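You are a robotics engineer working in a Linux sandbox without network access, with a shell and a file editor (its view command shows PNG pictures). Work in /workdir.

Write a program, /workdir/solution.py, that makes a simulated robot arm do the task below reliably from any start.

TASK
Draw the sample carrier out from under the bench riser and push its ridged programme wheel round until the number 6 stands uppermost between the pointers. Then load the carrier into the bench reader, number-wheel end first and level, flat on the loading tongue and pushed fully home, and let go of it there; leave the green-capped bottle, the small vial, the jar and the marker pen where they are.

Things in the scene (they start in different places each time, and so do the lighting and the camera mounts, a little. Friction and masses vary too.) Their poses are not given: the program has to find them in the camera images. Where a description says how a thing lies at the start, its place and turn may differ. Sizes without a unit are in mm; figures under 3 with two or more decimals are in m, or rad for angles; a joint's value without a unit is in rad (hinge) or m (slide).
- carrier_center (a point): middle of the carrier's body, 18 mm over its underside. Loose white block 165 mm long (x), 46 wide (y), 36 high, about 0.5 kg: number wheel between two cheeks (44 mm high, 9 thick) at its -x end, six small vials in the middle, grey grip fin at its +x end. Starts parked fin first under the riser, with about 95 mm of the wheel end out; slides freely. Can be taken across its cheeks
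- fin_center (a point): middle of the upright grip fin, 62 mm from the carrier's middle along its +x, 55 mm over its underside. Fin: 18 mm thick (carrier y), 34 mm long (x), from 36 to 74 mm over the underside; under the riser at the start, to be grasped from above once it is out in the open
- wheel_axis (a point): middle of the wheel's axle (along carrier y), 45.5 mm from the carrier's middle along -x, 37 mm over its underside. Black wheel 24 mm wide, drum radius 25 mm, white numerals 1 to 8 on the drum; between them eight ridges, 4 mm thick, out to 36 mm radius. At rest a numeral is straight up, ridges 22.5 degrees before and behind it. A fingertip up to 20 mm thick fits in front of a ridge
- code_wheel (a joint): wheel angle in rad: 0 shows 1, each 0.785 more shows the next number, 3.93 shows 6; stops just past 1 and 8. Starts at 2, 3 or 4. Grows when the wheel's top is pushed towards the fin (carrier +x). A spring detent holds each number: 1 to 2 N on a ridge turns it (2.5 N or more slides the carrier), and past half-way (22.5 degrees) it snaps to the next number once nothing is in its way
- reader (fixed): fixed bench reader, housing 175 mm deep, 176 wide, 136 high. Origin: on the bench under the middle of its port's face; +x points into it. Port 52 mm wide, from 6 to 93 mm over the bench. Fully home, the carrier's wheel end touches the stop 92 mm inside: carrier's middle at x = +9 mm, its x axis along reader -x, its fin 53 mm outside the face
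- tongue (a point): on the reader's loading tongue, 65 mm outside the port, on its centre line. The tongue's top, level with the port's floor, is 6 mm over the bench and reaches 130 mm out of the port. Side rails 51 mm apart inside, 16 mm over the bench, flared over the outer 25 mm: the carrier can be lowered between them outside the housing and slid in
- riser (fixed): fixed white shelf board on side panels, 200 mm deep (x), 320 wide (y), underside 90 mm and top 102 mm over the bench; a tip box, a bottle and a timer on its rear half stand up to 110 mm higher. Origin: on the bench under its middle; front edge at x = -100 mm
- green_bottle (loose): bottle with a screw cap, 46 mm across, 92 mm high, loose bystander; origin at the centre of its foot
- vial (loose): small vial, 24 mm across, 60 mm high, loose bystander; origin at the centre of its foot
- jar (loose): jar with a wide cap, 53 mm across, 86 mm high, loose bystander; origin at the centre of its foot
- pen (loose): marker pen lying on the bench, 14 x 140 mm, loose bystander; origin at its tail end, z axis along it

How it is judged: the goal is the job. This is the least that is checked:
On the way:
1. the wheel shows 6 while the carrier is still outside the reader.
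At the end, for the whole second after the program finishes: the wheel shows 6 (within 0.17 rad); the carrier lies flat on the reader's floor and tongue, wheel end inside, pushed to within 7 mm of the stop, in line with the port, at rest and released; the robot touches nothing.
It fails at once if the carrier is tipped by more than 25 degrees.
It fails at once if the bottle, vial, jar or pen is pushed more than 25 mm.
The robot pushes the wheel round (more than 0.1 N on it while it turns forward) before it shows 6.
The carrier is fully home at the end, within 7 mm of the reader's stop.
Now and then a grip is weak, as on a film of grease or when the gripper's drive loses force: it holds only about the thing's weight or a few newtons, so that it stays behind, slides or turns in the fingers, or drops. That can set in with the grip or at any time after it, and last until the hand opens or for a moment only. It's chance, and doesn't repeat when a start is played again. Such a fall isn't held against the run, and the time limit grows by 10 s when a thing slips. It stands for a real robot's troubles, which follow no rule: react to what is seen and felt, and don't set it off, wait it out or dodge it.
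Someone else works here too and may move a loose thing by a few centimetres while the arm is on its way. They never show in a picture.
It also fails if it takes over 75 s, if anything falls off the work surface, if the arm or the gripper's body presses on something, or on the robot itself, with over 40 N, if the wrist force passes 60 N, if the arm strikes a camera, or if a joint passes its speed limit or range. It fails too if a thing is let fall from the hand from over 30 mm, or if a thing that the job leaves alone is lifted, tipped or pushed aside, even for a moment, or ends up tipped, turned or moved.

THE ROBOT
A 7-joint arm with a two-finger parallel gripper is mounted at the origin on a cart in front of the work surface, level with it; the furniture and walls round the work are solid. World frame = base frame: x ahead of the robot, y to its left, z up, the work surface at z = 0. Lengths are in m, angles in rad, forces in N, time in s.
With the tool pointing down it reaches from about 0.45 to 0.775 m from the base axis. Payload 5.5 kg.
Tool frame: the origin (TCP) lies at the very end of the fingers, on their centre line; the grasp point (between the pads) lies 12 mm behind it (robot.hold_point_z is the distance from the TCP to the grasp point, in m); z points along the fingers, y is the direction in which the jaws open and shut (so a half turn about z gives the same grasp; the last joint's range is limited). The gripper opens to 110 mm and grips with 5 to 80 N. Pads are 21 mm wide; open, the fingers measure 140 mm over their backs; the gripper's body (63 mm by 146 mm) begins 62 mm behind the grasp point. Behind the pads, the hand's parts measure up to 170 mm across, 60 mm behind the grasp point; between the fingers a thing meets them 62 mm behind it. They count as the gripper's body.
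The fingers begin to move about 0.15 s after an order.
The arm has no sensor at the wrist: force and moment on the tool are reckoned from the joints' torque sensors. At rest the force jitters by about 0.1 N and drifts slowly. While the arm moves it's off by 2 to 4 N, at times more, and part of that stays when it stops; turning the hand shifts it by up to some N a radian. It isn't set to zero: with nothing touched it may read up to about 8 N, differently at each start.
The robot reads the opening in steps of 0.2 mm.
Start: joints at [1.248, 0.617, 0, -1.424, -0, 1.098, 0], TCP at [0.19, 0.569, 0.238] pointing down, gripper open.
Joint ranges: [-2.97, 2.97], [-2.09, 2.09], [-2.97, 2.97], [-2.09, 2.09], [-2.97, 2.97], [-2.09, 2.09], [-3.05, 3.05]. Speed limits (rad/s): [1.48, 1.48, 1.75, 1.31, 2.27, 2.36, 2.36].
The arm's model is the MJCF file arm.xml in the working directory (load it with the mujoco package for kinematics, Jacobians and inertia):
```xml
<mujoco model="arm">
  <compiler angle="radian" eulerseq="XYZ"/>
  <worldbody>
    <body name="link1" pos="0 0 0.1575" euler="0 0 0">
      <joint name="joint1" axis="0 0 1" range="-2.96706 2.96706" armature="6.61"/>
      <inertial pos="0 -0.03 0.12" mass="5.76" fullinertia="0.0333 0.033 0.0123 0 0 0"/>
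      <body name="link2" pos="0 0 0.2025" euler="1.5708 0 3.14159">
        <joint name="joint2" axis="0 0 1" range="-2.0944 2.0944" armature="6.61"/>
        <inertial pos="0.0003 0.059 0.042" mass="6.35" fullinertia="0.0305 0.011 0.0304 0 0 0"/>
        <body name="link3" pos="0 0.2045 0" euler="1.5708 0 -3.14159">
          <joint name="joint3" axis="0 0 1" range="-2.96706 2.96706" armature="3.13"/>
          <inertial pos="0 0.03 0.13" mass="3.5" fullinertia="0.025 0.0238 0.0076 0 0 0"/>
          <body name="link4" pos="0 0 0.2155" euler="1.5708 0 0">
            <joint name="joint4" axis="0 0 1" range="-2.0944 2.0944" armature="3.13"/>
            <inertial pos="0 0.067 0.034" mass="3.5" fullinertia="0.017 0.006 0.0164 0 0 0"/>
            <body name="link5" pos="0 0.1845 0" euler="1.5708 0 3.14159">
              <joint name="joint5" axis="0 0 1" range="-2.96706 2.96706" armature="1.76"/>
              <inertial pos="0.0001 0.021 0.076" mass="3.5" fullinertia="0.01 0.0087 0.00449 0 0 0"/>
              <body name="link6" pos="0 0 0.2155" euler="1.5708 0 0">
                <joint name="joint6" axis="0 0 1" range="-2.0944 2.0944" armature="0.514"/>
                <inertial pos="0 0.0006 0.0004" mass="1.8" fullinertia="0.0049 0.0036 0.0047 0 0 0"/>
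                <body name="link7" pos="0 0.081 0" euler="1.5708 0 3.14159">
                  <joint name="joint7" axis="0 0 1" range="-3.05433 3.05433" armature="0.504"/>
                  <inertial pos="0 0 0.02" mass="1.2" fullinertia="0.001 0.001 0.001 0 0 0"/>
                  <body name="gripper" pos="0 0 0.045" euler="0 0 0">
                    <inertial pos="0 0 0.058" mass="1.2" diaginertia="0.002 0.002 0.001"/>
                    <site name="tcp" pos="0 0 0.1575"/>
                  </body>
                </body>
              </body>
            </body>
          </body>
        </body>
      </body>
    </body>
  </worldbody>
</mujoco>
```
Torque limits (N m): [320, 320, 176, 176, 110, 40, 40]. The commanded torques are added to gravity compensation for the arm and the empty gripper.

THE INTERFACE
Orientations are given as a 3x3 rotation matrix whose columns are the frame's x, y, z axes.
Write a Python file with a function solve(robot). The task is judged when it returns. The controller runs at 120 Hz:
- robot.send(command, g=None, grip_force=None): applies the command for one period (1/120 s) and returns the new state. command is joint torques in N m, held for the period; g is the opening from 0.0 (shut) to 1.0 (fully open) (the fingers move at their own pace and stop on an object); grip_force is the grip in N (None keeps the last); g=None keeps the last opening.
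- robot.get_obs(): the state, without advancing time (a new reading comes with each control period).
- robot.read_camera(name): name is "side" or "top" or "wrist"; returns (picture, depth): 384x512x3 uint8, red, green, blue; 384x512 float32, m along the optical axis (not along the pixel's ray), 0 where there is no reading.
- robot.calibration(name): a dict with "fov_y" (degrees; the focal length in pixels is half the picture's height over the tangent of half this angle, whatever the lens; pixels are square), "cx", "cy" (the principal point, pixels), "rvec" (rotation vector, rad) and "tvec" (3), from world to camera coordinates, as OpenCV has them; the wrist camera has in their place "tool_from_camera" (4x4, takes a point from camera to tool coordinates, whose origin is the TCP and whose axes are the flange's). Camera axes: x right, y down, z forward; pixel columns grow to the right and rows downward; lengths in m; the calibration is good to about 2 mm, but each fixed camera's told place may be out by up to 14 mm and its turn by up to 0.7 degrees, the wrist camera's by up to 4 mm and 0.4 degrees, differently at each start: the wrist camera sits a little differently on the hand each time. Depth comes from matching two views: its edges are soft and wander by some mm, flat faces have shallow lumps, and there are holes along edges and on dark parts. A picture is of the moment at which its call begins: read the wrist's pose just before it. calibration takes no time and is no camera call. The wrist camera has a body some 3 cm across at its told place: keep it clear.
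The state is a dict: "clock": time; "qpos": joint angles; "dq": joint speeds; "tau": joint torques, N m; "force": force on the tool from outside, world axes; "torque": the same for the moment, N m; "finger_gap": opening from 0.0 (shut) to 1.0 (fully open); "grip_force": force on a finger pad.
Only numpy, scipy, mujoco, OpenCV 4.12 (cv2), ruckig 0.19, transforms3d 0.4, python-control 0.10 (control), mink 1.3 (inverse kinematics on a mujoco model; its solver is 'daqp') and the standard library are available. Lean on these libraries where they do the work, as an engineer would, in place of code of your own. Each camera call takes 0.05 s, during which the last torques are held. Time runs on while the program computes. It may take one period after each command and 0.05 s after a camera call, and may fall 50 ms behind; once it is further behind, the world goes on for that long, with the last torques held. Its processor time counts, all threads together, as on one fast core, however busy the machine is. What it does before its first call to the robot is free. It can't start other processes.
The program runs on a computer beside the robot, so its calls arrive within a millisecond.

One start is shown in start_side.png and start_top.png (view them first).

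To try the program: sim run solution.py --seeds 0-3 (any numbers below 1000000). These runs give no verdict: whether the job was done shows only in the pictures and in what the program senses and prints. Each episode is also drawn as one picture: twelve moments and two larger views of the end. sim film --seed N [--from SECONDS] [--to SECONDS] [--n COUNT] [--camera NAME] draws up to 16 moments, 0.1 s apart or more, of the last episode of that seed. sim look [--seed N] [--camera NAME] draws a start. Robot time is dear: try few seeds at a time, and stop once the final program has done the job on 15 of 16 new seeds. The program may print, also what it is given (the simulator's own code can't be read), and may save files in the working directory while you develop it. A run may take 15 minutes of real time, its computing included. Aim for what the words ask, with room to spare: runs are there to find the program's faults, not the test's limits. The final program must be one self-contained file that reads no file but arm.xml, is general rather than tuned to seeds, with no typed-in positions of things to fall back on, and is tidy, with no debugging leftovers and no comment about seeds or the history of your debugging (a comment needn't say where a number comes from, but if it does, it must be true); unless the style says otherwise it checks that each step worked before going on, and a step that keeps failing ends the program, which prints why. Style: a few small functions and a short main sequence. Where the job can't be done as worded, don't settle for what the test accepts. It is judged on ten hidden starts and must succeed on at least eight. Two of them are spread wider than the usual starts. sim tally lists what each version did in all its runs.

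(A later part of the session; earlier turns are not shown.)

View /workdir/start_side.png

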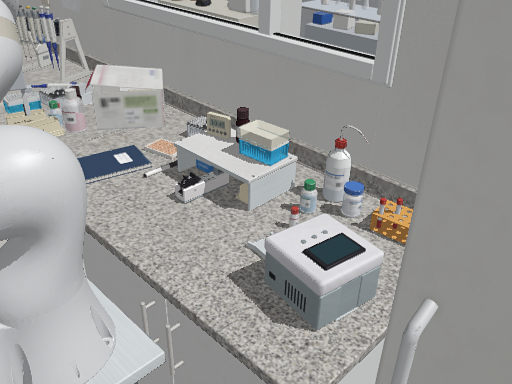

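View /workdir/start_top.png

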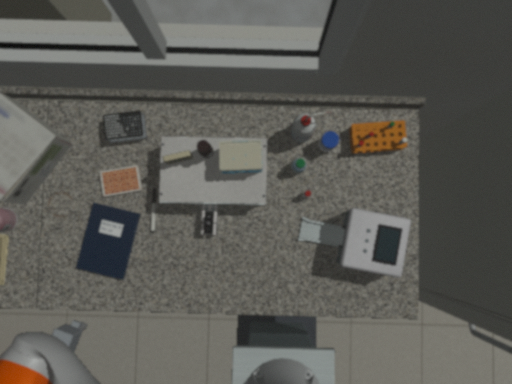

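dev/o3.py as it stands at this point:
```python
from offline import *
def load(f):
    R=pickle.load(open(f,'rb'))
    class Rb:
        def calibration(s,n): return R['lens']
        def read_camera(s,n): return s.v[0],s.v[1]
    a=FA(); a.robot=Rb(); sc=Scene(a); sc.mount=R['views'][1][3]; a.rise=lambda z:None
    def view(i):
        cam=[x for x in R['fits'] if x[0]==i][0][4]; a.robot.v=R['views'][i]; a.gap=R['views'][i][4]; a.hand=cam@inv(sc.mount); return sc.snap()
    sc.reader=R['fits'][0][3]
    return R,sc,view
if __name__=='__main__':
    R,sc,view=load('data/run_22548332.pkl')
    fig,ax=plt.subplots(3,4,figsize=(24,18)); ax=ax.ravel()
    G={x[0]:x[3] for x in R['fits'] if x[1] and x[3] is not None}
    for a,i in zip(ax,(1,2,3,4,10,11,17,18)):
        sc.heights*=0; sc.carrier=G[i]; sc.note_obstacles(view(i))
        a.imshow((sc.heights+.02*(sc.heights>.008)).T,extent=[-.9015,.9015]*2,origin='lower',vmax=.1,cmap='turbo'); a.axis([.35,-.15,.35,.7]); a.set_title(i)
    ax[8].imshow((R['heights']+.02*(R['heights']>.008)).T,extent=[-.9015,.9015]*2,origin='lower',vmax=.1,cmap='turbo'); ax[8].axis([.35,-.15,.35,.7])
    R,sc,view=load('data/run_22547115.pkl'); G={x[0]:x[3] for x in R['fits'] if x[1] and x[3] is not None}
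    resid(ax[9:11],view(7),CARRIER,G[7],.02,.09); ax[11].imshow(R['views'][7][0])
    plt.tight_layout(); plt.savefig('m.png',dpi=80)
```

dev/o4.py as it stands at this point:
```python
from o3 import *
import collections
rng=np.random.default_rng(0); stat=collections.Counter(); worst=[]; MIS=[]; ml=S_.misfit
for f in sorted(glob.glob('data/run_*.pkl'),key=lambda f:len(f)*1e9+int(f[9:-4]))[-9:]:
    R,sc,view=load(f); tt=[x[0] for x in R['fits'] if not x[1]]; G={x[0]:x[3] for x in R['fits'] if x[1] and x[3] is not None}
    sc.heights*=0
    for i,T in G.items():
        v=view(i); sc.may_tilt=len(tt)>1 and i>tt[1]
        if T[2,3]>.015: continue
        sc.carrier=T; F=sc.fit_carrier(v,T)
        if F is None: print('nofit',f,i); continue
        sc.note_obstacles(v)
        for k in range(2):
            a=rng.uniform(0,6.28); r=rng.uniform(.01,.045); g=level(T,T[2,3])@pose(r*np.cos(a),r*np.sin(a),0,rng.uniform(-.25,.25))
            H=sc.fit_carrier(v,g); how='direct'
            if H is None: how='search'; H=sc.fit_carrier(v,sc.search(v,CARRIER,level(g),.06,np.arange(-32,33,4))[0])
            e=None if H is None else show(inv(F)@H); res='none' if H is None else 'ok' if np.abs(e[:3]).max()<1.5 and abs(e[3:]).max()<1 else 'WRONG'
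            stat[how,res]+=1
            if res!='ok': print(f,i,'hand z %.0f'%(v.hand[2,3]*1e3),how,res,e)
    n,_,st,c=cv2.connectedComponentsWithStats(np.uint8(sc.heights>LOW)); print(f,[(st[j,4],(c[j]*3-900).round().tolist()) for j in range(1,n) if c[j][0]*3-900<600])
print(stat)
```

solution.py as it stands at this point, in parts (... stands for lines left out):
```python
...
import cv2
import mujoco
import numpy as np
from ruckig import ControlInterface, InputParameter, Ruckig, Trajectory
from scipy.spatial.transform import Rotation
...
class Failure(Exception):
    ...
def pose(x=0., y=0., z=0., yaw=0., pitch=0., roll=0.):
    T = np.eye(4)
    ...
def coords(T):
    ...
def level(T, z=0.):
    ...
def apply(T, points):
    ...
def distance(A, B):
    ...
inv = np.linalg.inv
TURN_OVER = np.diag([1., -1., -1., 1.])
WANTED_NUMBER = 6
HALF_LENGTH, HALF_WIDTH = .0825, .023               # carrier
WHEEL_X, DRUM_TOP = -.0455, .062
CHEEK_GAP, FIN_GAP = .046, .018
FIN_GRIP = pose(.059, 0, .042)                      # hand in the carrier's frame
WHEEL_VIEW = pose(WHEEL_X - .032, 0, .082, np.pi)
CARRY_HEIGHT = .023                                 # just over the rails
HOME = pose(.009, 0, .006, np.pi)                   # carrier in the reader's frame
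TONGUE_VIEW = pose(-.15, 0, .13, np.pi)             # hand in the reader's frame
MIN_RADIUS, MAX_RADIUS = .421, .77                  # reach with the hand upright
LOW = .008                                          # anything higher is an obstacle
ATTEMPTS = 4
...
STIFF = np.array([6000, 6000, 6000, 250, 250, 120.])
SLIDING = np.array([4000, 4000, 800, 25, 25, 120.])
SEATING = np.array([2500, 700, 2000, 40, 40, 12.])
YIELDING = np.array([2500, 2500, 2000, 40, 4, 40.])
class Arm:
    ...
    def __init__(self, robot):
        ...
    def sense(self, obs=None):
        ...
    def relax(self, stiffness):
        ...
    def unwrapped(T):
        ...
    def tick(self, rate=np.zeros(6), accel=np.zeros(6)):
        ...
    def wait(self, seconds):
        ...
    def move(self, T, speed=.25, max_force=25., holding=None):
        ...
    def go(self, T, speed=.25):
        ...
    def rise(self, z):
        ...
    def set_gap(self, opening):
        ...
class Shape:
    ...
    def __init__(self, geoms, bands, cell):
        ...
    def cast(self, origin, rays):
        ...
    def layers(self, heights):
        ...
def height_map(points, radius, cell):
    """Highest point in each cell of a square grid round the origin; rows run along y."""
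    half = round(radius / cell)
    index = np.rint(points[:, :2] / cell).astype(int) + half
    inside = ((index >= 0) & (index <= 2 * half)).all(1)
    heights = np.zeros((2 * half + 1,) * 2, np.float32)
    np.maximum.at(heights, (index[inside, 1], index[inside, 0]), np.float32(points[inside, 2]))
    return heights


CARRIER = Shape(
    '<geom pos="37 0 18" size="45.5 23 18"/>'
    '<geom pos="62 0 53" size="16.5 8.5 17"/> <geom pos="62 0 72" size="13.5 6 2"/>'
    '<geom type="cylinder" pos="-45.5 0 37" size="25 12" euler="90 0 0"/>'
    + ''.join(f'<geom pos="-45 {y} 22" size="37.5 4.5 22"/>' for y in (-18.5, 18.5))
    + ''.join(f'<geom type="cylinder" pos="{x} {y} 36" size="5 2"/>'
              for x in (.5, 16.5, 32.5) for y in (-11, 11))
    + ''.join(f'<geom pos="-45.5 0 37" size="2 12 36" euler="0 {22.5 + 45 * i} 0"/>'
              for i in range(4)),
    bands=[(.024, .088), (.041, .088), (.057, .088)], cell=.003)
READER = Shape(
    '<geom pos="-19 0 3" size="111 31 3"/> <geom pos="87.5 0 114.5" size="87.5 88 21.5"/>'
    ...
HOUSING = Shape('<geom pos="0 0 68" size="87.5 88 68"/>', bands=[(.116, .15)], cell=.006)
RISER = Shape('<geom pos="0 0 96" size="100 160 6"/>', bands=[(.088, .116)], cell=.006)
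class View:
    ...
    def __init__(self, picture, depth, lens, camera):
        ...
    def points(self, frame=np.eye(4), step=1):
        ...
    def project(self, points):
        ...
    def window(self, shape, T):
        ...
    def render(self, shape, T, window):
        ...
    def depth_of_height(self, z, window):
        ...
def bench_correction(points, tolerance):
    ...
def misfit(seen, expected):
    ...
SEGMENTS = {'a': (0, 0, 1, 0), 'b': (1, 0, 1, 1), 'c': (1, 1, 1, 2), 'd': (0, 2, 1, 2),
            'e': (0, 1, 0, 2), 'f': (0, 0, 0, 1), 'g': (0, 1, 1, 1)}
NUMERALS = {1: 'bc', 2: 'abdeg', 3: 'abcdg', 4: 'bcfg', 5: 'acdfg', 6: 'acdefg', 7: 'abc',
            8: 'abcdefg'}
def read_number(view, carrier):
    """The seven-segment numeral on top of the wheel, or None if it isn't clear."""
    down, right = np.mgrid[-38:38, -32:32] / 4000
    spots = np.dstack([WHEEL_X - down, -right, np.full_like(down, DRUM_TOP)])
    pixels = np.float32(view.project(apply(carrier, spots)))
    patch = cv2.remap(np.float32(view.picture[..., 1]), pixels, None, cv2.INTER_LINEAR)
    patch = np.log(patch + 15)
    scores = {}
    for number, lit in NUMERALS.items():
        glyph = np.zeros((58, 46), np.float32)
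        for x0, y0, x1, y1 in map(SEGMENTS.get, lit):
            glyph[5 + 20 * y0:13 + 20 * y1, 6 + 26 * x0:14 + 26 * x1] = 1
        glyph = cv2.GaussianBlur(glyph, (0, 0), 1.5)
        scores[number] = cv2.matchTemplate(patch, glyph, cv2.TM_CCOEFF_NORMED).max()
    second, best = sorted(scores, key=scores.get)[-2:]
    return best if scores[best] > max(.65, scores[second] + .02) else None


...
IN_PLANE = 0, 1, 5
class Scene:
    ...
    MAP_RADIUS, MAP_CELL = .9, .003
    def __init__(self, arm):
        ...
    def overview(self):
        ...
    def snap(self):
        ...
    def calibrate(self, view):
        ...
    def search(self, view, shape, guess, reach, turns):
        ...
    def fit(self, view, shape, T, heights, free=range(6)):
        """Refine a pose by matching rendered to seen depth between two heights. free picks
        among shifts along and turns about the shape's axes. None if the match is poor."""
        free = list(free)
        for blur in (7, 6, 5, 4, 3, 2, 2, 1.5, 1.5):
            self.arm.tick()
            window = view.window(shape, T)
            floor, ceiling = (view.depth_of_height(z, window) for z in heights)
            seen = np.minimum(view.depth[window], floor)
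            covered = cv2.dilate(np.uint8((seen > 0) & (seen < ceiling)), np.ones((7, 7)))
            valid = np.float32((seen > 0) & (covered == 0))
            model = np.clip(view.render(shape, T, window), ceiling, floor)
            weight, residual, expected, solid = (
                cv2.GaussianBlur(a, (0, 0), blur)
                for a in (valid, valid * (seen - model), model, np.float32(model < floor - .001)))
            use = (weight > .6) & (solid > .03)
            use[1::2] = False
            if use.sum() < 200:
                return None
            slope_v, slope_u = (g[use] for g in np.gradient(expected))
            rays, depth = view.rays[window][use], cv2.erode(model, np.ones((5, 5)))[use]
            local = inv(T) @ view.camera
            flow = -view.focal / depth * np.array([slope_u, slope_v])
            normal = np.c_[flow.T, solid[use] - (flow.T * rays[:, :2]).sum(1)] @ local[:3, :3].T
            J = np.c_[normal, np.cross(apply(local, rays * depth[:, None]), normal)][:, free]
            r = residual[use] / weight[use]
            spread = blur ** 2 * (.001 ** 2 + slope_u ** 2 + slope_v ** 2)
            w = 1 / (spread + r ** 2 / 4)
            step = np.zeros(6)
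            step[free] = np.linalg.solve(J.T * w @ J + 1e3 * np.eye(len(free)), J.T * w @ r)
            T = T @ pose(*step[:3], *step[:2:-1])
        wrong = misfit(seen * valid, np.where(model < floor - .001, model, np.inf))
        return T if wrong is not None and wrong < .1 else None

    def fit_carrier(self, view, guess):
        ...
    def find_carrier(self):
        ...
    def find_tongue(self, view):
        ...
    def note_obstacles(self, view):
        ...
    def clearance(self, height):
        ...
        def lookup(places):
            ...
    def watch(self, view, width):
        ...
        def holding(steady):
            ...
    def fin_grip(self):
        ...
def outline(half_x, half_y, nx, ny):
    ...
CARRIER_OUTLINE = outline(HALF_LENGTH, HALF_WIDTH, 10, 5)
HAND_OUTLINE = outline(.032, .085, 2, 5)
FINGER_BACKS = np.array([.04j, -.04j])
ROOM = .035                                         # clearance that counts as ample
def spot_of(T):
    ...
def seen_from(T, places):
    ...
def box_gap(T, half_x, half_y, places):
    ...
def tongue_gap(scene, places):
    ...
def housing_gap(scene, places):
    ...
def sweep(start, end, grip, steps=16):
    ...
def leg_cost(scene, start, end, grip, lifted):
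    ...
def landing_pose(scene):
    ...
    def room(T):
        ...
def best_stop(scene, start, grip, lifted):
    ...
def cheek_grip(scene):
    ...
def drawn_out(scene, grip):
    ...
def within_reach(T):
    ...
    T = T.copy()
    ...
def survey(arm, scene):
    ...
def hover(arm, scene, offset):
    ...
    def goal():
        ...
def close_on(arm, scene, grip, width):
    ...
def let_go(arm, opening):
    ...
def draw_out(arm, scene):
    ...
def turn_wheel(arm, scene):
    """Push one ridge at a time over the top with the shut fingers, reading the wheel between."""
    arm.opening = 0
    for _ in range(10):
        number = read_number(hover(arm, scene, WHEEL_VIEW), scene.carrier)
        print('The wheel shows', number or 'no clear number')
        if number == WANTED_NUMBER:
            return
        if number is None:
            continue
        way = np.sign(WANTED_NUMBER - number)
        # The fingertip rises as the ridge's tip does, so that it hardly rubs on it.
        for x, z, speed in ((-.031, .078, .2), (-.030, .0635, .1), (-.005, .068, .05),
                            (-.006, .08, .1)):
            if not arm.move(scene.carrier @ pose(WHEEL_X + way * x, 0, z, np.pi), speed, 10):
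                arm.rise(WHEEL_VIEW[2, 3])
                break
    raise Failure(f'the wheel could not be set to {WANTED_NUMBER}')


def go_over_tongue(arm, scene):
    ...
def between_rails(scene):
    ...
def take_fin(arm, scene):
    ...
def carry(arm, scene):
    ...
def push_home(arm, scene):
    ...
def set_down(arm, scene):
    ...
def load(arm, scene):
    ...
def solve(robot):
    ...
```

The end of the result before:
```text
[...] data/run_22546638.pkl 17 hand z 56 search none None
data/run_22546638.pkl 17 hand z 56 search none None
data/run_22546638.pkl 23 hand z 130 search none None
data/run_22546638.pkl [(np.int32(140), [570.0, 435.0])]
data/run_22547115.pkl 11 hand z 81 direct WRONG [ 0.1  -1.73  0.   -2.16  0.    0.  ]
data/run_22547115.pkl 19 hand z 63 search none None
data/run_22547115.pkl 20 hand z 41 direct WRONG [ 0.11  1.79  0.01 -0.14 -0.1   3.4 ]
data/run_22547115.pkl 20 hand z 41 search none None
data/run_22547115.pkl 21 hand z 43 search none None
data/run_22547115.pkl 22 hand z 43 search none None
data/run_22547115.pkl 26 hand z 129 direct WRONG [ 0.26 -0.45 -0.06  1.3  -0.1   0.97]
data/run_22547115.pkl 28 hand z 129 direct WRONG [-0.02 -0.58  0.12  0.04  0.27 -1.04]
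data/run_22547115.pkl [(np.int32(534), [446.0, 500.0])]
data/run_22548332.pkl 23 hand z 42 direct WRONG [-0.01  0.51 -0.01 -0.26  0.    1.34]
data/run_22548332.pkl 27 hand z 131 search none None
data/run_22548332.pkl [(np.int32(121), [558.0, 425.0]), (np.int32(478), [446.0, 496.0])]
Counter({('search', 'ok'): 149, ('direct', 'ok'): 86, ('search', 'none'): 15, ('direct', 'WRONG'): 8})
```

```bash
cd /workdir; python - <<'E'
exec(open('dev/ed.py').read())
rep("bands=[(.024, .088), (.041, .088), (.057, .088)]","bands=[(.024, .088), (.053, .088), (.06, .088)]")
rep("for blur in (7, 6, 5, 4, 3, 2, 2, 1.5, 1.5):","for blur in [7, 6, 5, 4, 3, 2] + 10 * [1.5]:")
rep('''            T = T @ pose(*step[:3], *step[:2:-1])
''','''            T = T @ pose(*step[:3], *step[:2:-1])
            if blur < 2 and (abs(step) < np.repeat([1e-4, 1e-3], 3)).all():
                break
''')
save()
E
python dev/o4.py | grep -v "np.int32"
cat > dev/o5.py <<'E'
from o3 import *
import re
mt=cv2.matchTemplate; log=[]
def m2(a,b,c):
    r=mt(a,b,c)
    if c==cv2.TM_CCOEFF_NORMED: log.append((r.max(),a))
    return r
cv2.matchTemplate=m2; P=[]; rows=[]
for f in sorted(glob.glob('data/run_*.pkl')):
    R,sc,view=load(f); G={x[0]:x[3] for x in R['fits'] if x[1] and x[3] is not None}
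    for i,n in re.findall(r'fit v(\d+) C.*\n>>> The wheel shows (\d)',open(f[:-3]+'txt').read()):
        log.clear(); r=read_number(view(int(i)),G[int(i)]); s=sorted([(float(x[0]),k+1) for k,x in enumerate(log)])[::-1]; rows.append((s[0][0]-s[1][0],s[0],s[1])); p=log[0][1]; P.append(np.uint8((p-2.7)*85))
rows.sort(); print(len(rows),np.round(min(r[1][0] for r in rows),2)); [print(np.round(r[0],3),np.round(r[1],2),np.round(r[2],2)) for r in rows[:8]]
while len(P)%14: P.append(P[0]*0)
cv2.imwrite('m.png',cv2.resize(np.vstack([np.hstack(P[i:i+14]) for i in range(0,len(P),14)]),None,fx=1.5,fy=1.5))
E
python dev/o5.py
```

View /workdir/m.png

```text
data/run_2249359.pkl 3 hand z 20 search none None
data/run_2249465.pkl 3 hand z 20 search none None
data/run_22546638.pkl 17 hand z 56 search none None
data/run_22546638.pkl 17 hand z 56 direct WRONG [ 0.02 -0.5   0.02  0.35  0.   -1.11]
data/run_22547115.pkl 3 hand z 19 direct WRONG [ 0.01 -0.65  0.   -1.03  0.    0.  ]
data/run_22547115.pkl 22 hand z 43 search none None
data/run_22548332.pkl 8 hand z 21 direct WRONG [-0.02  0.56  0.    1.2   0.    0.  ]
Counter({('search', 'ok'): 138, ('direct', 'ok'): 113, ('search', 'none'): 4, ('direct', 'WRONG'): 3})
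44 0.88
0.035 [0.91 6.  ] [0.88 5.  ]
0.056 [0.96 6.  ] [0.9 5. ]
0.057 [0.94 6.  ] [0.88 8.  ]
0.064 [0.94 6.  ] [0.88 8.  ]
0.064 [0.97 6.  ] [0.91 5.  ]
0.064 [0.96 6.  ] [0.9 8. ]
0.065 [0.96 6.  ] [0.9 5. ]
0.066 [0.96 5.  ] [0.89 6.  ]
```

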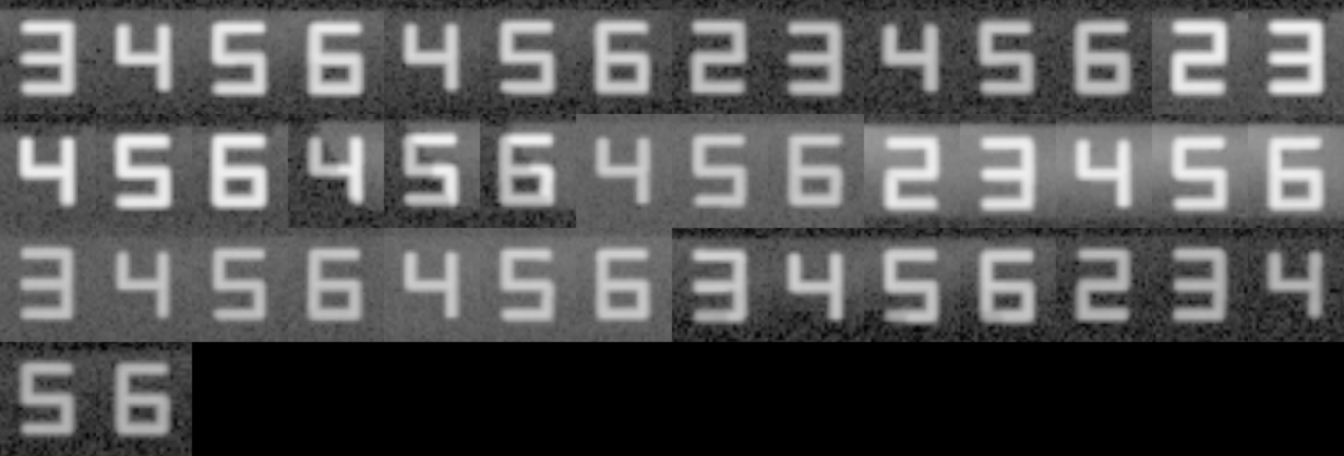

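```bash
cd /workdir; python - <<'E'
exec(open('dev/ed.py').read())
rep("    patch = np.log(patch + 15)\n",'''    # Keep the thin bright strokes alone, equally bright in light and shadow.
    patch = cv2.morphologyEx(cv2.GaussianBlur(np.log(patch + 15), (0, 0), 1), cv2.MORPH_TOPHAT,
                             np.ones((15, 15)))
    patch = np.clip(patch / patch.max(), .2, .6)
''')
rep('''    for _ in range(10):
        number = read_number(hover(arm, scene, WHEEL_VIEW), scene.carrier)''','''    viewpoint = WHEEL_VIEW
    for _ in range(10):
        number = read_number(hover(arm, scene, viewpoint), scene.carrier)''')
rep('''        if number is None:
            continue''','''        if number is None:
            viewpoint = pose(z=.012) @ viewpoint
            continue''')
save()
E
sed -i 's/np.uint8((p-2.7)\*85)/np.uint8((p-.2)*630)/' dev/o5.py; python dev/o5.py; cat solution.py
```

```text
44 0.94
0.062 [0.94 5.  ] [0.88 6.  ]
0.068 [0.96 5.  ] [0.89 6.  ]
0.069 [0.94 5.  ] [0.87 6.  ]
0.069 [0.94 6.  ] [0.87 5.  ]
0.07 [0.96 5.  ] [0.89 6.  ]
0.07 [0.96 5.  ] [0.89 6.  ]
0.071 [0.95 6.  ] [0.87 5.  ]
0.071 [0.96 5.  ] [0.89 6.  ]
"""Draw the sample carrier out, turn its wheel to 6 and load it into the reader.

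Poses are 4x4 matrices in metres. The "hand" frame is the tool frame turned over, so that its
z axis points up; the wrist camera sits on its -x side. The carrier's frame lies in the middle
of its underside. Things are found by fitting their known shapes to depth pictures.
"""
import cv2
import mujoco
import numpy as np
from ruckig import ControlInterface, InputParameter, Ruckig, Trajectory
from scipy.spatial.transform import Rotation

cv2.setNumThreads(1)


class Failure(Exception):
    """A step could not be done."""


# ---------------------------------------------------------------- geometry

def pose(x=0., y=0., z=0., yaw=0., pitch=0., roll=0.):
    T = np.eye(4)
    T[:3, :3] = Rotation.from_euler('ZYX', [yaw, pitch, roll]).as_matrix()
    T[:3, 3] = x, y, z
    return T


def coords(T):
    """x, y, z, yaw, pitch, roll of a pose."""
    return np.r_[T[:3, 3], Rotation.from_matrix(T[:3, :3]).as_euler('ZYX')]


def level(T, z=0.):
    """The same place and heading, level at height z."""
    x, y, _, yaw, _, _ = coords(T)
    return pose(x, y, z, yaw)


def apply(T, points):
    return points @ T[:3, :3].T + T[:3, 3]


def distance(A, B):
    return np.linalg.norm(A[:3, 3] - B[:3, 3])


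inv = np.linalg.inv
TURN_OVER = np.diag([1., -1., -1., 1.])

WANTED_NUMBER = 6
HALF_LENGTH, HALF_WIDTH = .0825, .023               # carrier
WHEEL_X, DRUM_TOP = -.0455, .062
CHEEK_GAP, FIN_GAP = .046, .018
FIN_GRIP = pose(.059, 0, .042)                      # hand in the carrier's frame
WHEEL_VIEW = pose(WHEEL_X - .032, 0, .082, np.pi)
CARRY_HEIGHT = .023                                 # just over the rails
HOME = pose(.009, 0, .006, np.pi)                   # carrier in the reader's frame
TONGUE_VIEW = pose(-.15, 0, .13, np.pi)             # hand in the reader's frame
MIN_RADIUS, MAX_RADIUS = .421, .77                  # reach with the hand upright
LOW = .008                                          # anything higher is an obstacle
ATTEMPTS = 4

# Hand stiffness along x, y, z (N/m) and about them (N m/rad).
STIFF = np.array([6000, 6000, 6000, 250, 250, 120.])
SLIDING = np.array([4000, 4000, 800, 25, 25, 120.])
SEATING = np.array([2500, 700, 2000, 40, 40, 12.])
YIELDING = np.array([2500, 2500, 2000, 40, 4, 40.])


# ---------------------------------------------------------------- arm

class Arm:
    """Cartesian impedance control of the hand; joint 3 is kept at zero."""

    def __init__(self, robot):
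        self.model = mujoco.MjModel.from_xml_path('arm.xml')
        self.model.opt.gravity[:] = 0
        self.data = mujoco.MjData(self.model)
        self.robot, self.opening, self.squeeze = robot, .11, 70.
        self.sense()
        self.relax(STIFF)

    def sense(self, obs=None):
        self.obs = obs or self.robot.get_obs()
        self.data.qpos[:], self.data.qvel[:] = self.obs['qpos'], self.obs['dq']
        mujoco.mj_forward(self.model, self.data)
        self.hand = np.eye(4)
        self.hand[:3, :3] = self.data.site_xmat[0].reshape(3, 3) @ TURN_OVER[:3, :3]
        self.hand[:3, 3] = self.data.site_xpos[0]
        self.gap = .11 * self.obs['finger_gap']

    def relax(self, stiffness):
        """Change the stiffness and stay where the hand now is."""
        self.stiffness, self.target = stiffness, self.unwrapped(self.hand)

    @staticmethod
    def unwrapped(T):
        """Coordinates of a hand pose, with the yaw that the last joint can reach."""
        c = coords(T)
        bearing = np.arctan2(c[1], c[0])
        c[3] = bearing - (bearing - c[3]) % (2 * np.pi)
        return c

    def tick(self, rate=np.zeros(6), accel=np.zeros(6)):
        """One control period towards self.target, which moves at the given rate."""
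        self.sense()
        m, d, dq = self.model, self.data, self.obs['dq']
        J, dJ, M = np.zeros((7, 7)), np.zeros((7, 7)), np.zeros((7, 7))
        mujoco.mj_jacSite(m, d, J[:3], J[3:6], 0)
        mujoco.mj_jacDot(m, d, dJ[:3], dJ[3:6], self.hand[:3, 3], m.site_bodyid[0])
        J[6, 2] = 1
        mujoco.mj_fullM(m, d, M)
        goal = pose(*self.target)
        axes = np.eye(7)
        axes[:3, :3] = axes[3:6, 3:6] = goal[:3, :3]
        to_twist = np.eye(7, 6)
        to_twist[3:6, 3:6] = pose(yaw=self.target[3])[:3, 2::-1]
        turn = cv2.Rodrigues(goal[:3, :3] @ self.hand[:3, :3].T)[0].ravel()
        error = np.r_[self.target[:3] - self.hand[:3, 3], turn, -d.qpos[2]]
        Jinv = inv(J)
        mass = Jinv.T @ M @ Jinv
        root_k = axes * np.sqrt(np.r_[self.stiffness, 800]) @ axes.T
        values, vectors = np.linalg.eigh(inv(root_k) @ mass @ inv(root_k))
        damping = 1.6 * root_k @ (vectors * np.sqrt(values)) @ vectors.T @ root_k
        spring = root_k @ root_k @ error + damping @ (to_twist @ rate - J @ dq)
        self.push = spring[:3]
        torque = J.T @ (spring + mass @ (to_twist @ accel - dJ @ dq)) + d.qfrc_bias
        self.sense(self.robot.send(torque, self.opening / .11, self.squeeze))

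    def wait(self, seconds):
        end = self.obs['clock'] + seconds
        while self.obs['clock'] < end:
            self.tick()

    def move(self, T, speed=.25, max_force=25., holding=None):
        """Move in a straight line. Brakes and returns False if the hand has to push with more
        than max_force, or as soon as holding(steady) turns false; steady tells whether the
        speed will stay as it is for long enough to take a picture."""
        start = self.target.copy()
        span = self.unwrapped(T) - start
        radii = np.hypot(*(start[:2] + np.linspace(0, 1, 20)[:, None] * span[:2]).T)
        last_joint = np.arctan2(T[1, 3], T[0, 3]) - (start + span)[3] - np.pi
        if radii.min() < MIN_RADIUS - .005 or radii.max() > MAX_RADIUS or abs(last_joint) > 3.01:
            raise Failure('the next move is out of the reach of the arm')
        size = np.array([np.linalg.norm(span[:3]), np.linalg.norm(span[3:])]) + 1e-4
        plan, path = InputParameter(1), Trajectory(1)
        plan.target_position = [1.]
        plan.max_velocity = [min([speed, min(1.6, 10 * speed)] / size)]
        plan.max_acceleration = [min([1., 4.] / size)]
        plan.max_jerk = [min([8., 30.] / size)]
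        Ruckig(1).calculate(plan, path)
        self.sense()
        began, free = self.obs['clock'], True
        while True:
            t = min(self.obs['clock'] - began, path.duration)
            (s,), (v,), (a,) = path.at_time(t)
            self.target = start + s * span
            self.tick(v * span, a * span)
            if t == path.duration:
                return free
            steady = v > 0 and np.isclose(path.at_time(min(t + .06, path.duration))[1][0], v, .03)
            if free and (np.linalg.norm(self.push) > max_force or holding and not holding(steady)):
                self.sense()
                state = path.at_time(min(self.obs['clock'] - began, path.duration))
                plan.current_position, plan.current_velocity, plan.current_acceleration = state
                plan.control_interface = ControlInterface.Velocity
                plan.max_jerk = [3 * plan.max_jerk[0]]
                Ruckig(1).calculate(plan, path)
                began, free = self.obs['clock'], False
            self.sense()

    def go(self, T, speed=.25):
        """A move that should touch nothing."""
        if not self.move(T, speed):
            raise Failure('the hand ran into something')

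    def rise(self, z):
        if self.target[2] < z - .002:
            self.go(level(pose(*self.target), z))

    def set_gap(self, opening):
        self.opening = opening
        self.wait(.45)


# ---------------------------------------------------------------- shapes and pictures

class Shape:
    """A thing's visible form as MJCF geoms in mm, and the bands of height (m) that mark it."""

    def __init__(self, geoms, bands, cell):
        self.model = mujoco.MjModel.from_xml_string(
            f'<mujoco><default><geom type="box"/></default><worldbody>{geoms}</worldbody></mujoco>')
        self.data = mujoco.MjData(self.model)
        mujoco.mj_forward(self.model, self.data)
        self.bands, self.cell = bands, cell
        steps = np.arange(-.26, .26, .002)
        plan = np.stack(np.meshgrid(steps, steps, [0.]), -1)[:, :, 0]
        plan[..., 2] = np.maximum(100 * (1 - self.cast([0, 0, 100], plan - [0, 0, 100])), 0)
        solid = plan[plan[..., 2] > 0]
        self.low, self.high = solid.min(0) * [1, 1, 0], solid.max(0)
        self.radius = np.hypot(*solid.T[:2]).max() + .02
        heights = height_map(plan.reshape(-1, 3), self.radius, cell)
        outline = cv2.dilate(np.float32(heights > 0), np.ones((9, 9)))
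        self.template = (2 * self.layers(heights) - 1) * outline[..., None]

    def cast(self, origin, rays):
        """How far along each ray the shape is met, in ray lengths; inf if it is missed."""
        n = rays.size // 3
        hit = np.zeros(n)
        mujoco.mj_multiRay(self.model, self.data, 1e3 * np.array(origin, float),
                           1e3 * rays.astype(float).ravel(), None, 1, -1,
                           np.zeros(n, np.int32), hit, None, n, 1e9)
        return np.where(hit < 0, np.inf, hit).reshape(rays.shape[:-1])

    def layers(self, heights):
        return np.float32(np.dstack([(heights > a) & (heights < b) for a, b in self.bands]))


def height_map(points, radius, cell):
    """Highest point in each cell of a square grid round the origin; rows run along y."""
    half = round(radius / cell)
    index = np.rint(points[:, :2] / cell).astype(int) + half
    inside = ((index >= 0) & (index <= 2 * half)).all(1)
    heights = np.zeros((2 * half + 1,) * 2, np.float32)
    np.maximum.at(heights, (index[inside, 1], index[inside, 0]), np.float32(points[inside, 2]))
    return heights


CARRIER = Shape(
    '<geom pos="37 0 18" size="45.5 23 18"/>'
    '<geom pos="62 0 53" size="16.5 8.5 17"/> <geom pos="62 0 72" size="13.5 6 2"/>'
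    '<geom type="cylinder" pos="-45.5 0 37" size="25 12" euler="90 0 0"/>'
    + ''.join(f'<geom pos="-45 {y} 22" size="37.5 4.5 22"/>' for y in (-18.5, 18.5))
    + ''.join(f'<geom type="cylinder" pos="{x} {y} 36" size="5 2"/>'
              for x in (.5, 16.5, 32.5) for y in (-11, 11))
    + ''.join(f'<geom pos="-45.5 0 37" size="2 12 36" euler="0 {22.5 + 45 * i} 0"/>'
              for i in range(4)),
    bands=[(.024, .088), (.053, .088), (.06, .088)], cell=.003)
READER = Shape(
    '<geom pos="-19 0 3" size="111 31 3"/> <geom pos="87.5 0 114.5" size="87.5 88 21.5"/>'
    + ''.join(f'<geom pos="87.5 {57 * s} 47" size="87.5 31 47"/>'
              f'<geom pos="-52.5 {28.5 * s} 8" size="52.5 3 8"/>'
              f'<geom pos="-117.5 {31.5 * s} 8" size="12.8 3 8" euler="0 0 {-13.5 * s}"/>'
              for s in (-1, 1)),
    bands=[(.0035, .02), (.116, .15)], cell=.005)
HOUSING = Shape('<geom pos="0 0 68" size="87.5 88 68"/>', bands=[(.116, .15)], cell=.006)
RISER = Shape('<geom pos="0 0 96" size="100 160 6"/>', bands=[(.088, .116)], cell=.006)


class View:
    """One picture with its depth, and the pose of the camera that took it."""

    def __init__(self, picture, depth, lens, camera):
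        self.picture, self.depth, self.camera = picture, depth, camera
        self.focal = depth.shape[0] / 2 / np.tan(np.radians(lens['fov_y']) / 2)
        self.centre = np.array([lens['cx'], lens['cy']])
        rows, columns = np.indices(depth.shape, np.float32)
        self.rays = np.dstack([(columns - lens['cx']) / self.focal,
                               (rows - lens['cy']) / self.focal, np.ones_like(rows)])

    def points(self, frame=np.eye(4), step=1):
        """The surface seen, in the given frame, without the smear along depth edges."""
        smooth = cv2.medianBlur(self.depth, 3)
        nearest = cv2.erode(np.where(smooth > 0, smooth, 9), np.ones((7, 7)))
        jump = cv2.dilate(smooth, np.ones((3, 3))) - nearest
        good = ((smooth > 0) & (jump < .035 * smooth + .004))[::step, ::step]
        return apply(inv(frame) @ self.camera,
                     self.rays[::step, ::step][good] * smooth[::step, ::step][good, None])

    def project(self, points):
        local = apply(inv(self.camera), points)
        return self.focal * local[..., :2] / np.maximum(local[..., 2:], .01) + self.centre

    def window(self, shape, T):
        """The part of the picture round a shape at pose T."""
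        corners = np.stack(np.meshgrid(*zip(shape.low, shape.high)), -1).reshape(-1, 3)
        pixels = self.project(apply(T, corners))
        size = self.depth.shape[::-1]
        left, top = np.clip(pixels.min(0) - 14, 0, np.subtract(size, 8)).astype(int)
        right, bottom = np.clip(pixels.max(0) + 14, [left + 8, top + 8], size).astype(int)
        return np.s_[top:bottom, left:right]

    def render(self, shape, T, window):
        local = inv(T) @ self.camera
        return np.float32(shape.cast(local[:3, 3], self.rays[window] @ local[:3, :3].T))

    def depth_of_height(self, z, window):
        return np.float32((z - self.camera[2, 3]) / (self.rays[window] @ self.camera[2, :3]))


def bench_correction(points, tolerance):
    """The small motion that brings the bench, as it was seen, to z = 0."""
    design, plane = np.c_[points[:, :2], np.ones(len(points))], np.zeros(3)
    for band in tolerance * np.array([1, .5, .25, .15]):
        near = abs(points[:, 2] - design @ plane) < band
        if near.sum() < 500:
            raise Failure('the bench is not in view')
        plane = np.linalg.lstsq(design[near], points[near, 2], rcond=None)[0]
    return pose(z=-plane[2], pitch=plane[0], roll=-plane[1])


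def misfit(seen, expected):
    """Share of a shape's smooth, unhidden faces that are not seen at the expected depth."""
    expected = np.minimum(expected, 9)
    smooth = cv2.morphologyEx(expected, cv2.MORPH_GRADIENT, np.ones((7, 7))) < .009
    hidden = cv2.dilate(np.uint8((seen > 0) & (seen < expected - .02) & (expected < 9)),
                        np.ones((7, 7)))
    wrong = abs(seen - expected)[smooth & (expected < 9) & (seen > 0) & (hidden == 0)] > .003
    return wrong.mean() if wrong.size > 200 else None


SEGMENTS = {'a': (0, 0, 1, 0), 'b': (1, 0, 1, 1), 'c': (1, 1, 1, 2), 'd': (0, 2, 1, 2),
            'e': (0, 1, 0, 2), 'f': (0, 0, 0, 1), 'g': (0, 1, 1, 1)}
NUMERALS = {1: 'bc', 2: 'abdeg', 3: 'abcdg', 4: 'bcfg', 5: 'acdfg', 6: 'acdefg', 7: 'abc',
            8: 'abcdefg'}


def read_number(view, carrier):
    """The seven-segment numeral on top of the wheel, or None if it isn't clear."""
    down, right = np.mgrid[-38:38, -32:32] / 4000
    spots = np.dstack([WHEEL_X - down, -right, np.full_like(down, DRUM_TOP)])
    pixels = np.float32(view.project(apply(carrier, spots)))
< truncated lines 334-519 >
...5 + .5j)
            return gaps.take(index.imag.astype(int) * len(gaps) + index.real.astype(int), mode='clip')
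        return lookup

    def watch(self, view, width):
        """A test, for use under way, that the carrier sits in the hand as it does in view."""
        arm, window = self.arm, view.window(CARRIER, self.carrier)
        before = cv2.medianBlur(view.depth[window], 5)
        before[abs(before - view.render(CARRIER, self.carrier, window)) > .008] = np.inf
        due = arm.obs['clock'] + .15

        def holding(steady):
            nonlocal due
            if abs(arm.gap - width) > .003 or arm.obs['grip_force'] < arm.squeeze / 3:
                return False
            if arm.obs['clock'] < due or not steady:
                return True
            due = arm.obs['clock'] + .15
            return (misfit(arm.robot.read_camera('wrist')[1][window], before) or 0) < .06
        return holding

    def fin_grip(self):
        """The hand's pose on the held carrier and a watch on it; Nones if it has slipped."""
        view = self.snap()
        found = self.fit_carrier(view, view.hand @ inv(FIN_GRIP))
        if found is None:
            return None, None
        self.carrier, grip = found, inv(found) @ view.hand
        if distance(grip, FIN_GRIP) > .008 or abs(coords(grip)[3:]).max() > .06:
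            return None, None
        return grip, self.watch(view, FIN_GAP)


# ---------------------------------------------------------------- planning in the bench plane
# A place is a complex number x + iy; a spot is a (place, yaw) pair for the carrier.

def outline(half_x, half_y, nx, ny):
    along, across = np.linspace(-half_x, half_x, nx), np.linspace(-half_y, half_y, ny)[1:-1]
    return np.r_[along + 1j * half_y, along - 1j * half_y, half_x + 1j * across, 1j * across - half_x]


CARRIER_OUTLINE = outline(HALF_LENGTH, HALF_WIDTH, 10, 5)
HAND_OUTLINE = outline(.032, .085, 2, 5)
FINGER_BACKS = np.array([.04j, -.04j])
ROOM = .035                                         # clearance that counts as ample


def spot_of(T):
    x, y, _, yaw, _, _ = coords(T)
    return np.array(x + 1j * y), np.array(yaw)


def seen_from(T, places):
    origin, yaw = spot_of(T)
    return (places - origin) * np.exp(-1j * yaw)


def box_gap(T, half_x, half_y, places):
    p = seen_from(T, places)
    return np.hypot(np.maximum(abs(p.real) - half_x, 0), np.maximum(abs(p.imag) - half_y, 0))


def tongue_gap(scene, places):
    return box_gap(scene.reader @ pose(-.065), .066, .037, places)


def housing_gap(scene, places):
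    """Distance from the reader's housing. It counts double, as its pose is well known."""
    return 2 * box_gap(scene.reader @ pose(.0875), .0915, .091, places)


def sweep(start, end, grip, steps=16):
    """Hand places and the carrier's headings while the hand goes straight from spot to spot."""
    s = np.linspace(0, 1, steps)[:, None, None]
    a, b = (np.atleast_1d(place + grip[0, 3] * np.exp(1j * yaw))[:, None] for place, yaw in (start, end))
    turn = np.angle(np.exp(1j * np.atleast_1d(end[1] - start[1])))[:, None]
    return a + s * (b - a), np.exp(1j * (np.atleast_1d(start[1])[:, None] + s * turn))


def leg_cost(scene, start, end, grip, lifted):
    """How long and how tight a leg is; inf if it meets an obstacle or leaves the arm's reach."""
    hand, heading = sweep(start, end, grip)
    body = hand + (CARRIER_OUTLINE - grip[0, 3]) * heading
    gap = np.inf
    for places, underside in ((body, LOW), (hand + FINGER_BACKS * heading, grip[2, 3] - .003),
                              (hand + HAND_OUTLINE * heading, grip[2, 3] + .068)):
        nearest = np.minimum(scene.clearance(underside)(places), housing_gap(scene, places))
        gap = np.minimum(gap, nearest.min(2))
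        scene.arm.tick()
    to_tongue = tongue_gap(scene, body).min(2)
    length = (abs(hand[-1] - hand[0]) + abs(np.angle(heading[-1] / heading[0])) / 5)[:, 0]
    if lifted:
        # A carrier that slips while it is askew over the rails comes to lie badly.
        askew = abs(seen_from(scene.reader, body).imag).max(2) - HALF_WIDTH - .003
        risk = 1 + 3 * (to_tongue == 0) * np.clip(askew / .02, 0, 1)
    else:
        gap, risk = np.minimum(gap, to_tongue), .2
    risk = risk + 15 * np.maximum(1 - gap / ROOM, 0) ** 2
    cost = length * risk.mean(0) + 3 * np.maximum(1 - gap / .014, 0).max(0)
    blocked = (gap[1:] < np.minimum(gap[0], .002)).any(0) | (abs(hand) < MIN_RADIUS).any((0, 2))
    return np.where(blocked, np.inf, cost)


def landing_pose(scene):
    """Where to lower the carrier between the rails: clear of the port and of what is behind."""
    low = scene.clearance(LOW)

    def room(T):
        place, yaw = spot_of(T)
        body = place + CARRIER_OUTLINE * np.exp(1j * yaw)
        return min(low(body).min(), housing_gap(scene, body).min(), ROOM)
    return max((scene.reader @ pose(-HALF_LENGTH - gap, 0, HOME[2, 3], np.pi)
                for gap in (.006, .008, .01, .012)), key=room)


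def best_stop(scene, start, grip, lifted):
    """The best level pose for the carrier on its way from start to the landing pose."""
    out, side, turn = (a.ravel() for a in np.meshgrid(
        np.arange(0, .29, .025), np.arange(-6, 7) * .025, np.radians([-50, -30, -15, 0, 15])))
    landing = spot_of(landing_pose(scene))
    places, yaws = landing[0] + (out + 1j * side) * np.exp(1j * landing[1]), landing[1] + turn
    places, yaws = np.append(places, spot_of(start)[0]), np.append(yaws, spot_of(start)[1])
    fin, wheel = (places + T[0, 3] * np.exp(1j * yaws) for T in (FIN_GRIP, WHEEL_VIEW))
    radius = abs(fin) if lifted else np.minimum(abs(fin), abs(wheel)) - .015
    last_joint = np.pi - np.angle(np.exp(1j * yaws) / fin)
    usable = (radius > MIN_RADIUS) & (last_joint < 2.9)
    stops = places[usable], yaws[usable]
    cost = (leg_cost(scene, spot_of(start), stops, grip, lifted)
            + leg_cost(scene, stops, landing, FIN_GRIP, True)
            + (0 if lifted else 1.5 * np.maximum(MIN_RADIUS + .035 - radius[usable], 0)))
    if not np.isfinite(cost).any():
        raise Failure('there is no clear way to the reader')
    best = cost.argmin()
    return pose(stops[0][best].real, stops[0][best].imag, 0, stops[1][best])


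def cheek_grip(scene):
    """A grip across the carrier, as near its middle as the riser lets the hand come."""
    place, yaw = spot_of(scene.carrier)
    tall = scene.clearance(.088)
    for x in np.arange(0, -.076, -.005):
        if tall(place + (x + HAND_OUTLINE) * np.exp(1j * yaw)).min() > .015:
            break
    return pose(x, 0, .02, np.pi)


def drawn_out(scene, grip):
    """How far the carrier can usefully be drawn along its own axis in this grip, and whether
    it is then clear of the riser."""
    place, yaw = spot_of(scene.carrier)
    pulls, across = np.arange(0, .2, .004), 1j * np.linspace(-HALF_WIDTH, HALF_WIDTH, 5)
    nose, tail, hand = (place + (point - pulls[:, None]) * np.exp(1j * yaw)
                        for point in (across - HALF_LENGTH, across + HALF_LENGTH, grip[0, 3]))
    ahead = np.minimum(scene.clearance(LOW)(nose), tongue_gap(scene, nose)).min(1)
    behind = scene.clearance(.088)(tail).min(1)
    possible = (ahead > .005) & (abs(hand[:, 0]) > MIN_RADIUS + .001)
    n = 0
    while n + 1 < len(pulls) and possible[n + 1] and behind[n] < .028:
        n += 1
    return level(scene.carrier) @ pose(-pulls[n]), behind[n] > .008


def within_reach(T):
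    """A hand pose, moved away from the base if it is too close to it."""
    T = T.copy()
    T[:2, 3] *= max(1, (MIN_RADIUS + .004) / np.hypot(*T[:2, 3]))
    return T


# ---------------------------------------------------------------- steps

def survey(arm, scene):
    """Find things roughly with the top camera, then more closely with the wrist camera."""
    riser, housing = scene.overview()
    scene.carrier = riser @ pose(-.1125)
    x, y = (.65 * scene.carrier + .35 * housing)[:2, 3]
    arm.go(pose(np.clip(x - .08, .45, .6), y, .36, np.pi), speed=.4)
    view = scene.snap()
    scene.calibrate(view)
    sides = [scene.search(view, READER, housing @ pose(yaw=np.pi / 2 * k) @ pose(-.0875), .05,
                          (-6, -3, 0, 3, 6)) for k in range(4)]
    scene.reader = max(sides, key=lambda side: side[1])[0]
    scene.find_tongue(view)
    scene.carrier, _ = scene.search(view, CARRIER, scene.carrier, .12, np.arange(-32, 33, 4))
    scene.find_carrier()


def hover(arm, scene, offset):
    """Bring the hand to an offset from the carrier, following it if it has been moved."""
    def goal():
        return within_reach(level(scene.carrier, scene.carrier[2, 3]) @ offset)
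    for _ in range(ATTEMPTS):
        arm.go(goal())
        view = scene.find_carrier()
        if distance(arm.hand, goal()) < .008:
            return view
    raise Failure('the carrier does not keep still')


def close_on(arm, scene, grip, width):
    """Go down to a grip on the carrier and shut the fingers; False if it isn't there."""
    if not arm.move(scene.carrier @ grip, .1, 15):
        return False
    if not between_rails(scene):
        scene.find_carrier()
    if distance(arm.hand, scene.carrier @ grip) > .005:
        return False
    arm.set_gap(0)
    return abs(arm.gap - width) < .003


def let_go(arm, opening):
    arm.relax(arm.stiffness)
    arm.set_gap(opening)
    arm.relax(STIFF)


def draw_out(arm, scene):
    """Slide the carrier by its cheeks from under the riser to a spot near the reader."""
    arm.opening = CHEEK_GAP + .022
    for _ in range(ATTEMPTS):
        hover(arm, scene, pose(-.06, 0, .085, np.pi))
        grip = cheek_grip(scene)
        pulled, clear = drawn_out(scene, grip)
        stop = best_stop(scene, pulled, grip, lifted=False) if clear else pulled
        arm.go(level(scene.carrier @ grip, .08))
        if close_on(arm, scene, grip, CHEEK_GAP):
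            arm.stiffness = SLIDING
            holding = scene.watch(scene.snap(), CHEEK_GAP)
            if arm.move(pulled @ grip, .11, 30, holding):
                arm.move(stop @ grip, .11, 30, holding)
            scene.carrier = level(arm.hand @ inv(grip))
        let_go(arm, CHEEK_GAP + .022)
        arm.rise(.085)
        scene.find_carrier()
        x, y, _, yaw, _, _ = coords(inv(stop) @ scene.carrier)
        if clear and np.hypot(x, y) < .01 and abs(yaw) < .1:
            return
        print('The carrier is not out yet; taking it again.')
    raise Failure('the carrier could not be drawn out')


def turn_wheel(arm, scene):
    """Push one ridge at a time over the top with the shut fingers, reading the wheel between."""
    arm.opening = 0
    viewpoint = WHEEL_VIEW
    for _ in range(10):
        number = read_number(hover(arm, scene, viewpoint), scene.carrier)
        print('The wheel shows', number or 'no clear number')
        if number == WANTED_NUMBER:
            return
        if number is None:
            viewpoint = pose(z=.012) @ viewpoint
            continue
        way = np.sign(WANTED_NUMBER - number)
        # The fingertip rises as the ridge's tip does, so that it hardly rubs on it.
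        for x, z, speed in ((-.031, .078, .2), (-.030, .0635, .1), (-.005, .068, .05),
                            (-.006, .08, .1)):
            if not arm.move(scene.carrier @ pose(WHEEL_X + way * x, 0, z, np.pi), speed, 10):
                arm.rise(WHEEL_VIEW[2, 3])
                break
    raise Failure(f'the wheel could not be set to {WANTED_NUMBER}')


def go_over_tongue(arm, scene):
    arm.rise(TONGUE_VIEW[2, 3])
    arm.go(within_reach(scene.reader @ TONGUE_VIEW))


def between_rails(scene):
    x, y, z, yaw, pitch, roll = coords(inv(scene.reader @ HOME) @ scene.carrier)
    return x < .135 and abs(y) < .005 and abs(z) < .003 and np.abs([yaw, pitch, roll]).max() < .05


def take_fin(arm, scene):
    """Grip the fin, without leaving it if it is still between the fingers."""
    if distance(arm.hand, scene.carrier @ FIN_GRIP) > .015:
        above = pose(z=.063) @ FIN_GRIP
        arm.opening = FIN_GAP + .02
        arm.rise(above[2, 3])
        if between_rails(scene):
            arm.go(scene.carrier @ above)
        else:
            hover(arm, scene, above)
    return close_on(arm, scene, FIN_GRIP, FIN_GAP)


def carry(arm, scene):
    """Lift the held carrier just over the rails and lower it between them."""
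    stop = best_stop(scene, scene.carrier, FIN_GRIP, lifted=True)
    landing = landing_pose(scene)
    for goals, speed in (([scene.carrier], .05), ([stop, landing], .1), ([landing], .05)):
        grip, holding = scene.fin_grip()
        for goal in goals:
            if not (holding and arm.move(level(goal, CARRY_HEIGHT) @ grip, speed, 22, holding)):
                return False
    arm.stiffness = SEATING
    if arm.move(landing @ pose(z=.006) @ grip, .025, 15, holding):
        arm.move(landing @ grip, .01, 15)
    scene.carrier = arm.hand @ inv(grip)
    return between_rails(scene)


def push_home(arm, scene):
    """Slide the held carrier along the tongue until it meets the stop."""
    arm.stiffness = SEATING
    holding = scene.watch(scene.snap(), FIN_GAP)
    grip, home = inv(level(scene.carrier, HOME[2, 3])) @ arm.hand, scene.reader @ HOME
    if distance(home, scene.carrier) < .008 or arm.move(home @ pose(.005) @ grip, .07, 25, holding):
        arm.move(home @ pose(-.012) @ grip, .012, 17)
    scene.carrier = arm.hand @ inv(grip)


def set_down(arm, scene):
    """Lower a badly held carrier until it rests, and ease the fingers off the fin."""
    if abs(arm.gap - FIN_GAP) < .003:
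        arm.stiffness = YIELDING
        arm.move(level(arm.hand, FIN_GRIP[2, 3]), .015, 12)
    let_go(arm, FIN_GAP + .008)
    scene.carrier = arm.hand @ inv(FIN_GRIP)


def load(arm, scene):
    """Take the carrier by its fin into the reader, let go, and see that it is home."""
    scene.may_tilt = True
    go_over_tongue(arm, scene)
    view = scene.snap()
    scene.find_tongue(view)
    scene.note_obstacles(view)
    for _ in range(ATTEMPTS + 1):
        if not take_fin(arm, scene):
            let_go(arm, FIN_GAP + .02)
            arm.rise(TONGUE_VIEW[2, 3])
        elif between_rails(scene) or carry(arm, scene):
            push_home(arm, scene)
            let_go(arm, FIN_GAP + .02)
            go_over_tongue(arm, scene)
        else:
            print('The carrier slipped or caught; setting it down.')
            set_down(arm, scene)
        scene.find_carrier()
        if between_rails(scene):
            short = (inv(scene.reader @ HOME) @ scene.carrier)[0, 3]
            print(f'The carrier is {1e3 * short:.1f} mm short of the stop.')
            if short < .003:
                return
    raise Failure('the carrier could not be loaded')


def solve(robot):
    arm = Arm(robot)
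    scene = Scene(arm)
    try:
        survey(arm, scene)
        draw_out(arm, scene)
        turn_wheel(arm, scene)
        load(arm, scene)
        print('Done.')
    except Failure as reason:
        print('Stopped:', reason)
    arm.wait(.2)
```

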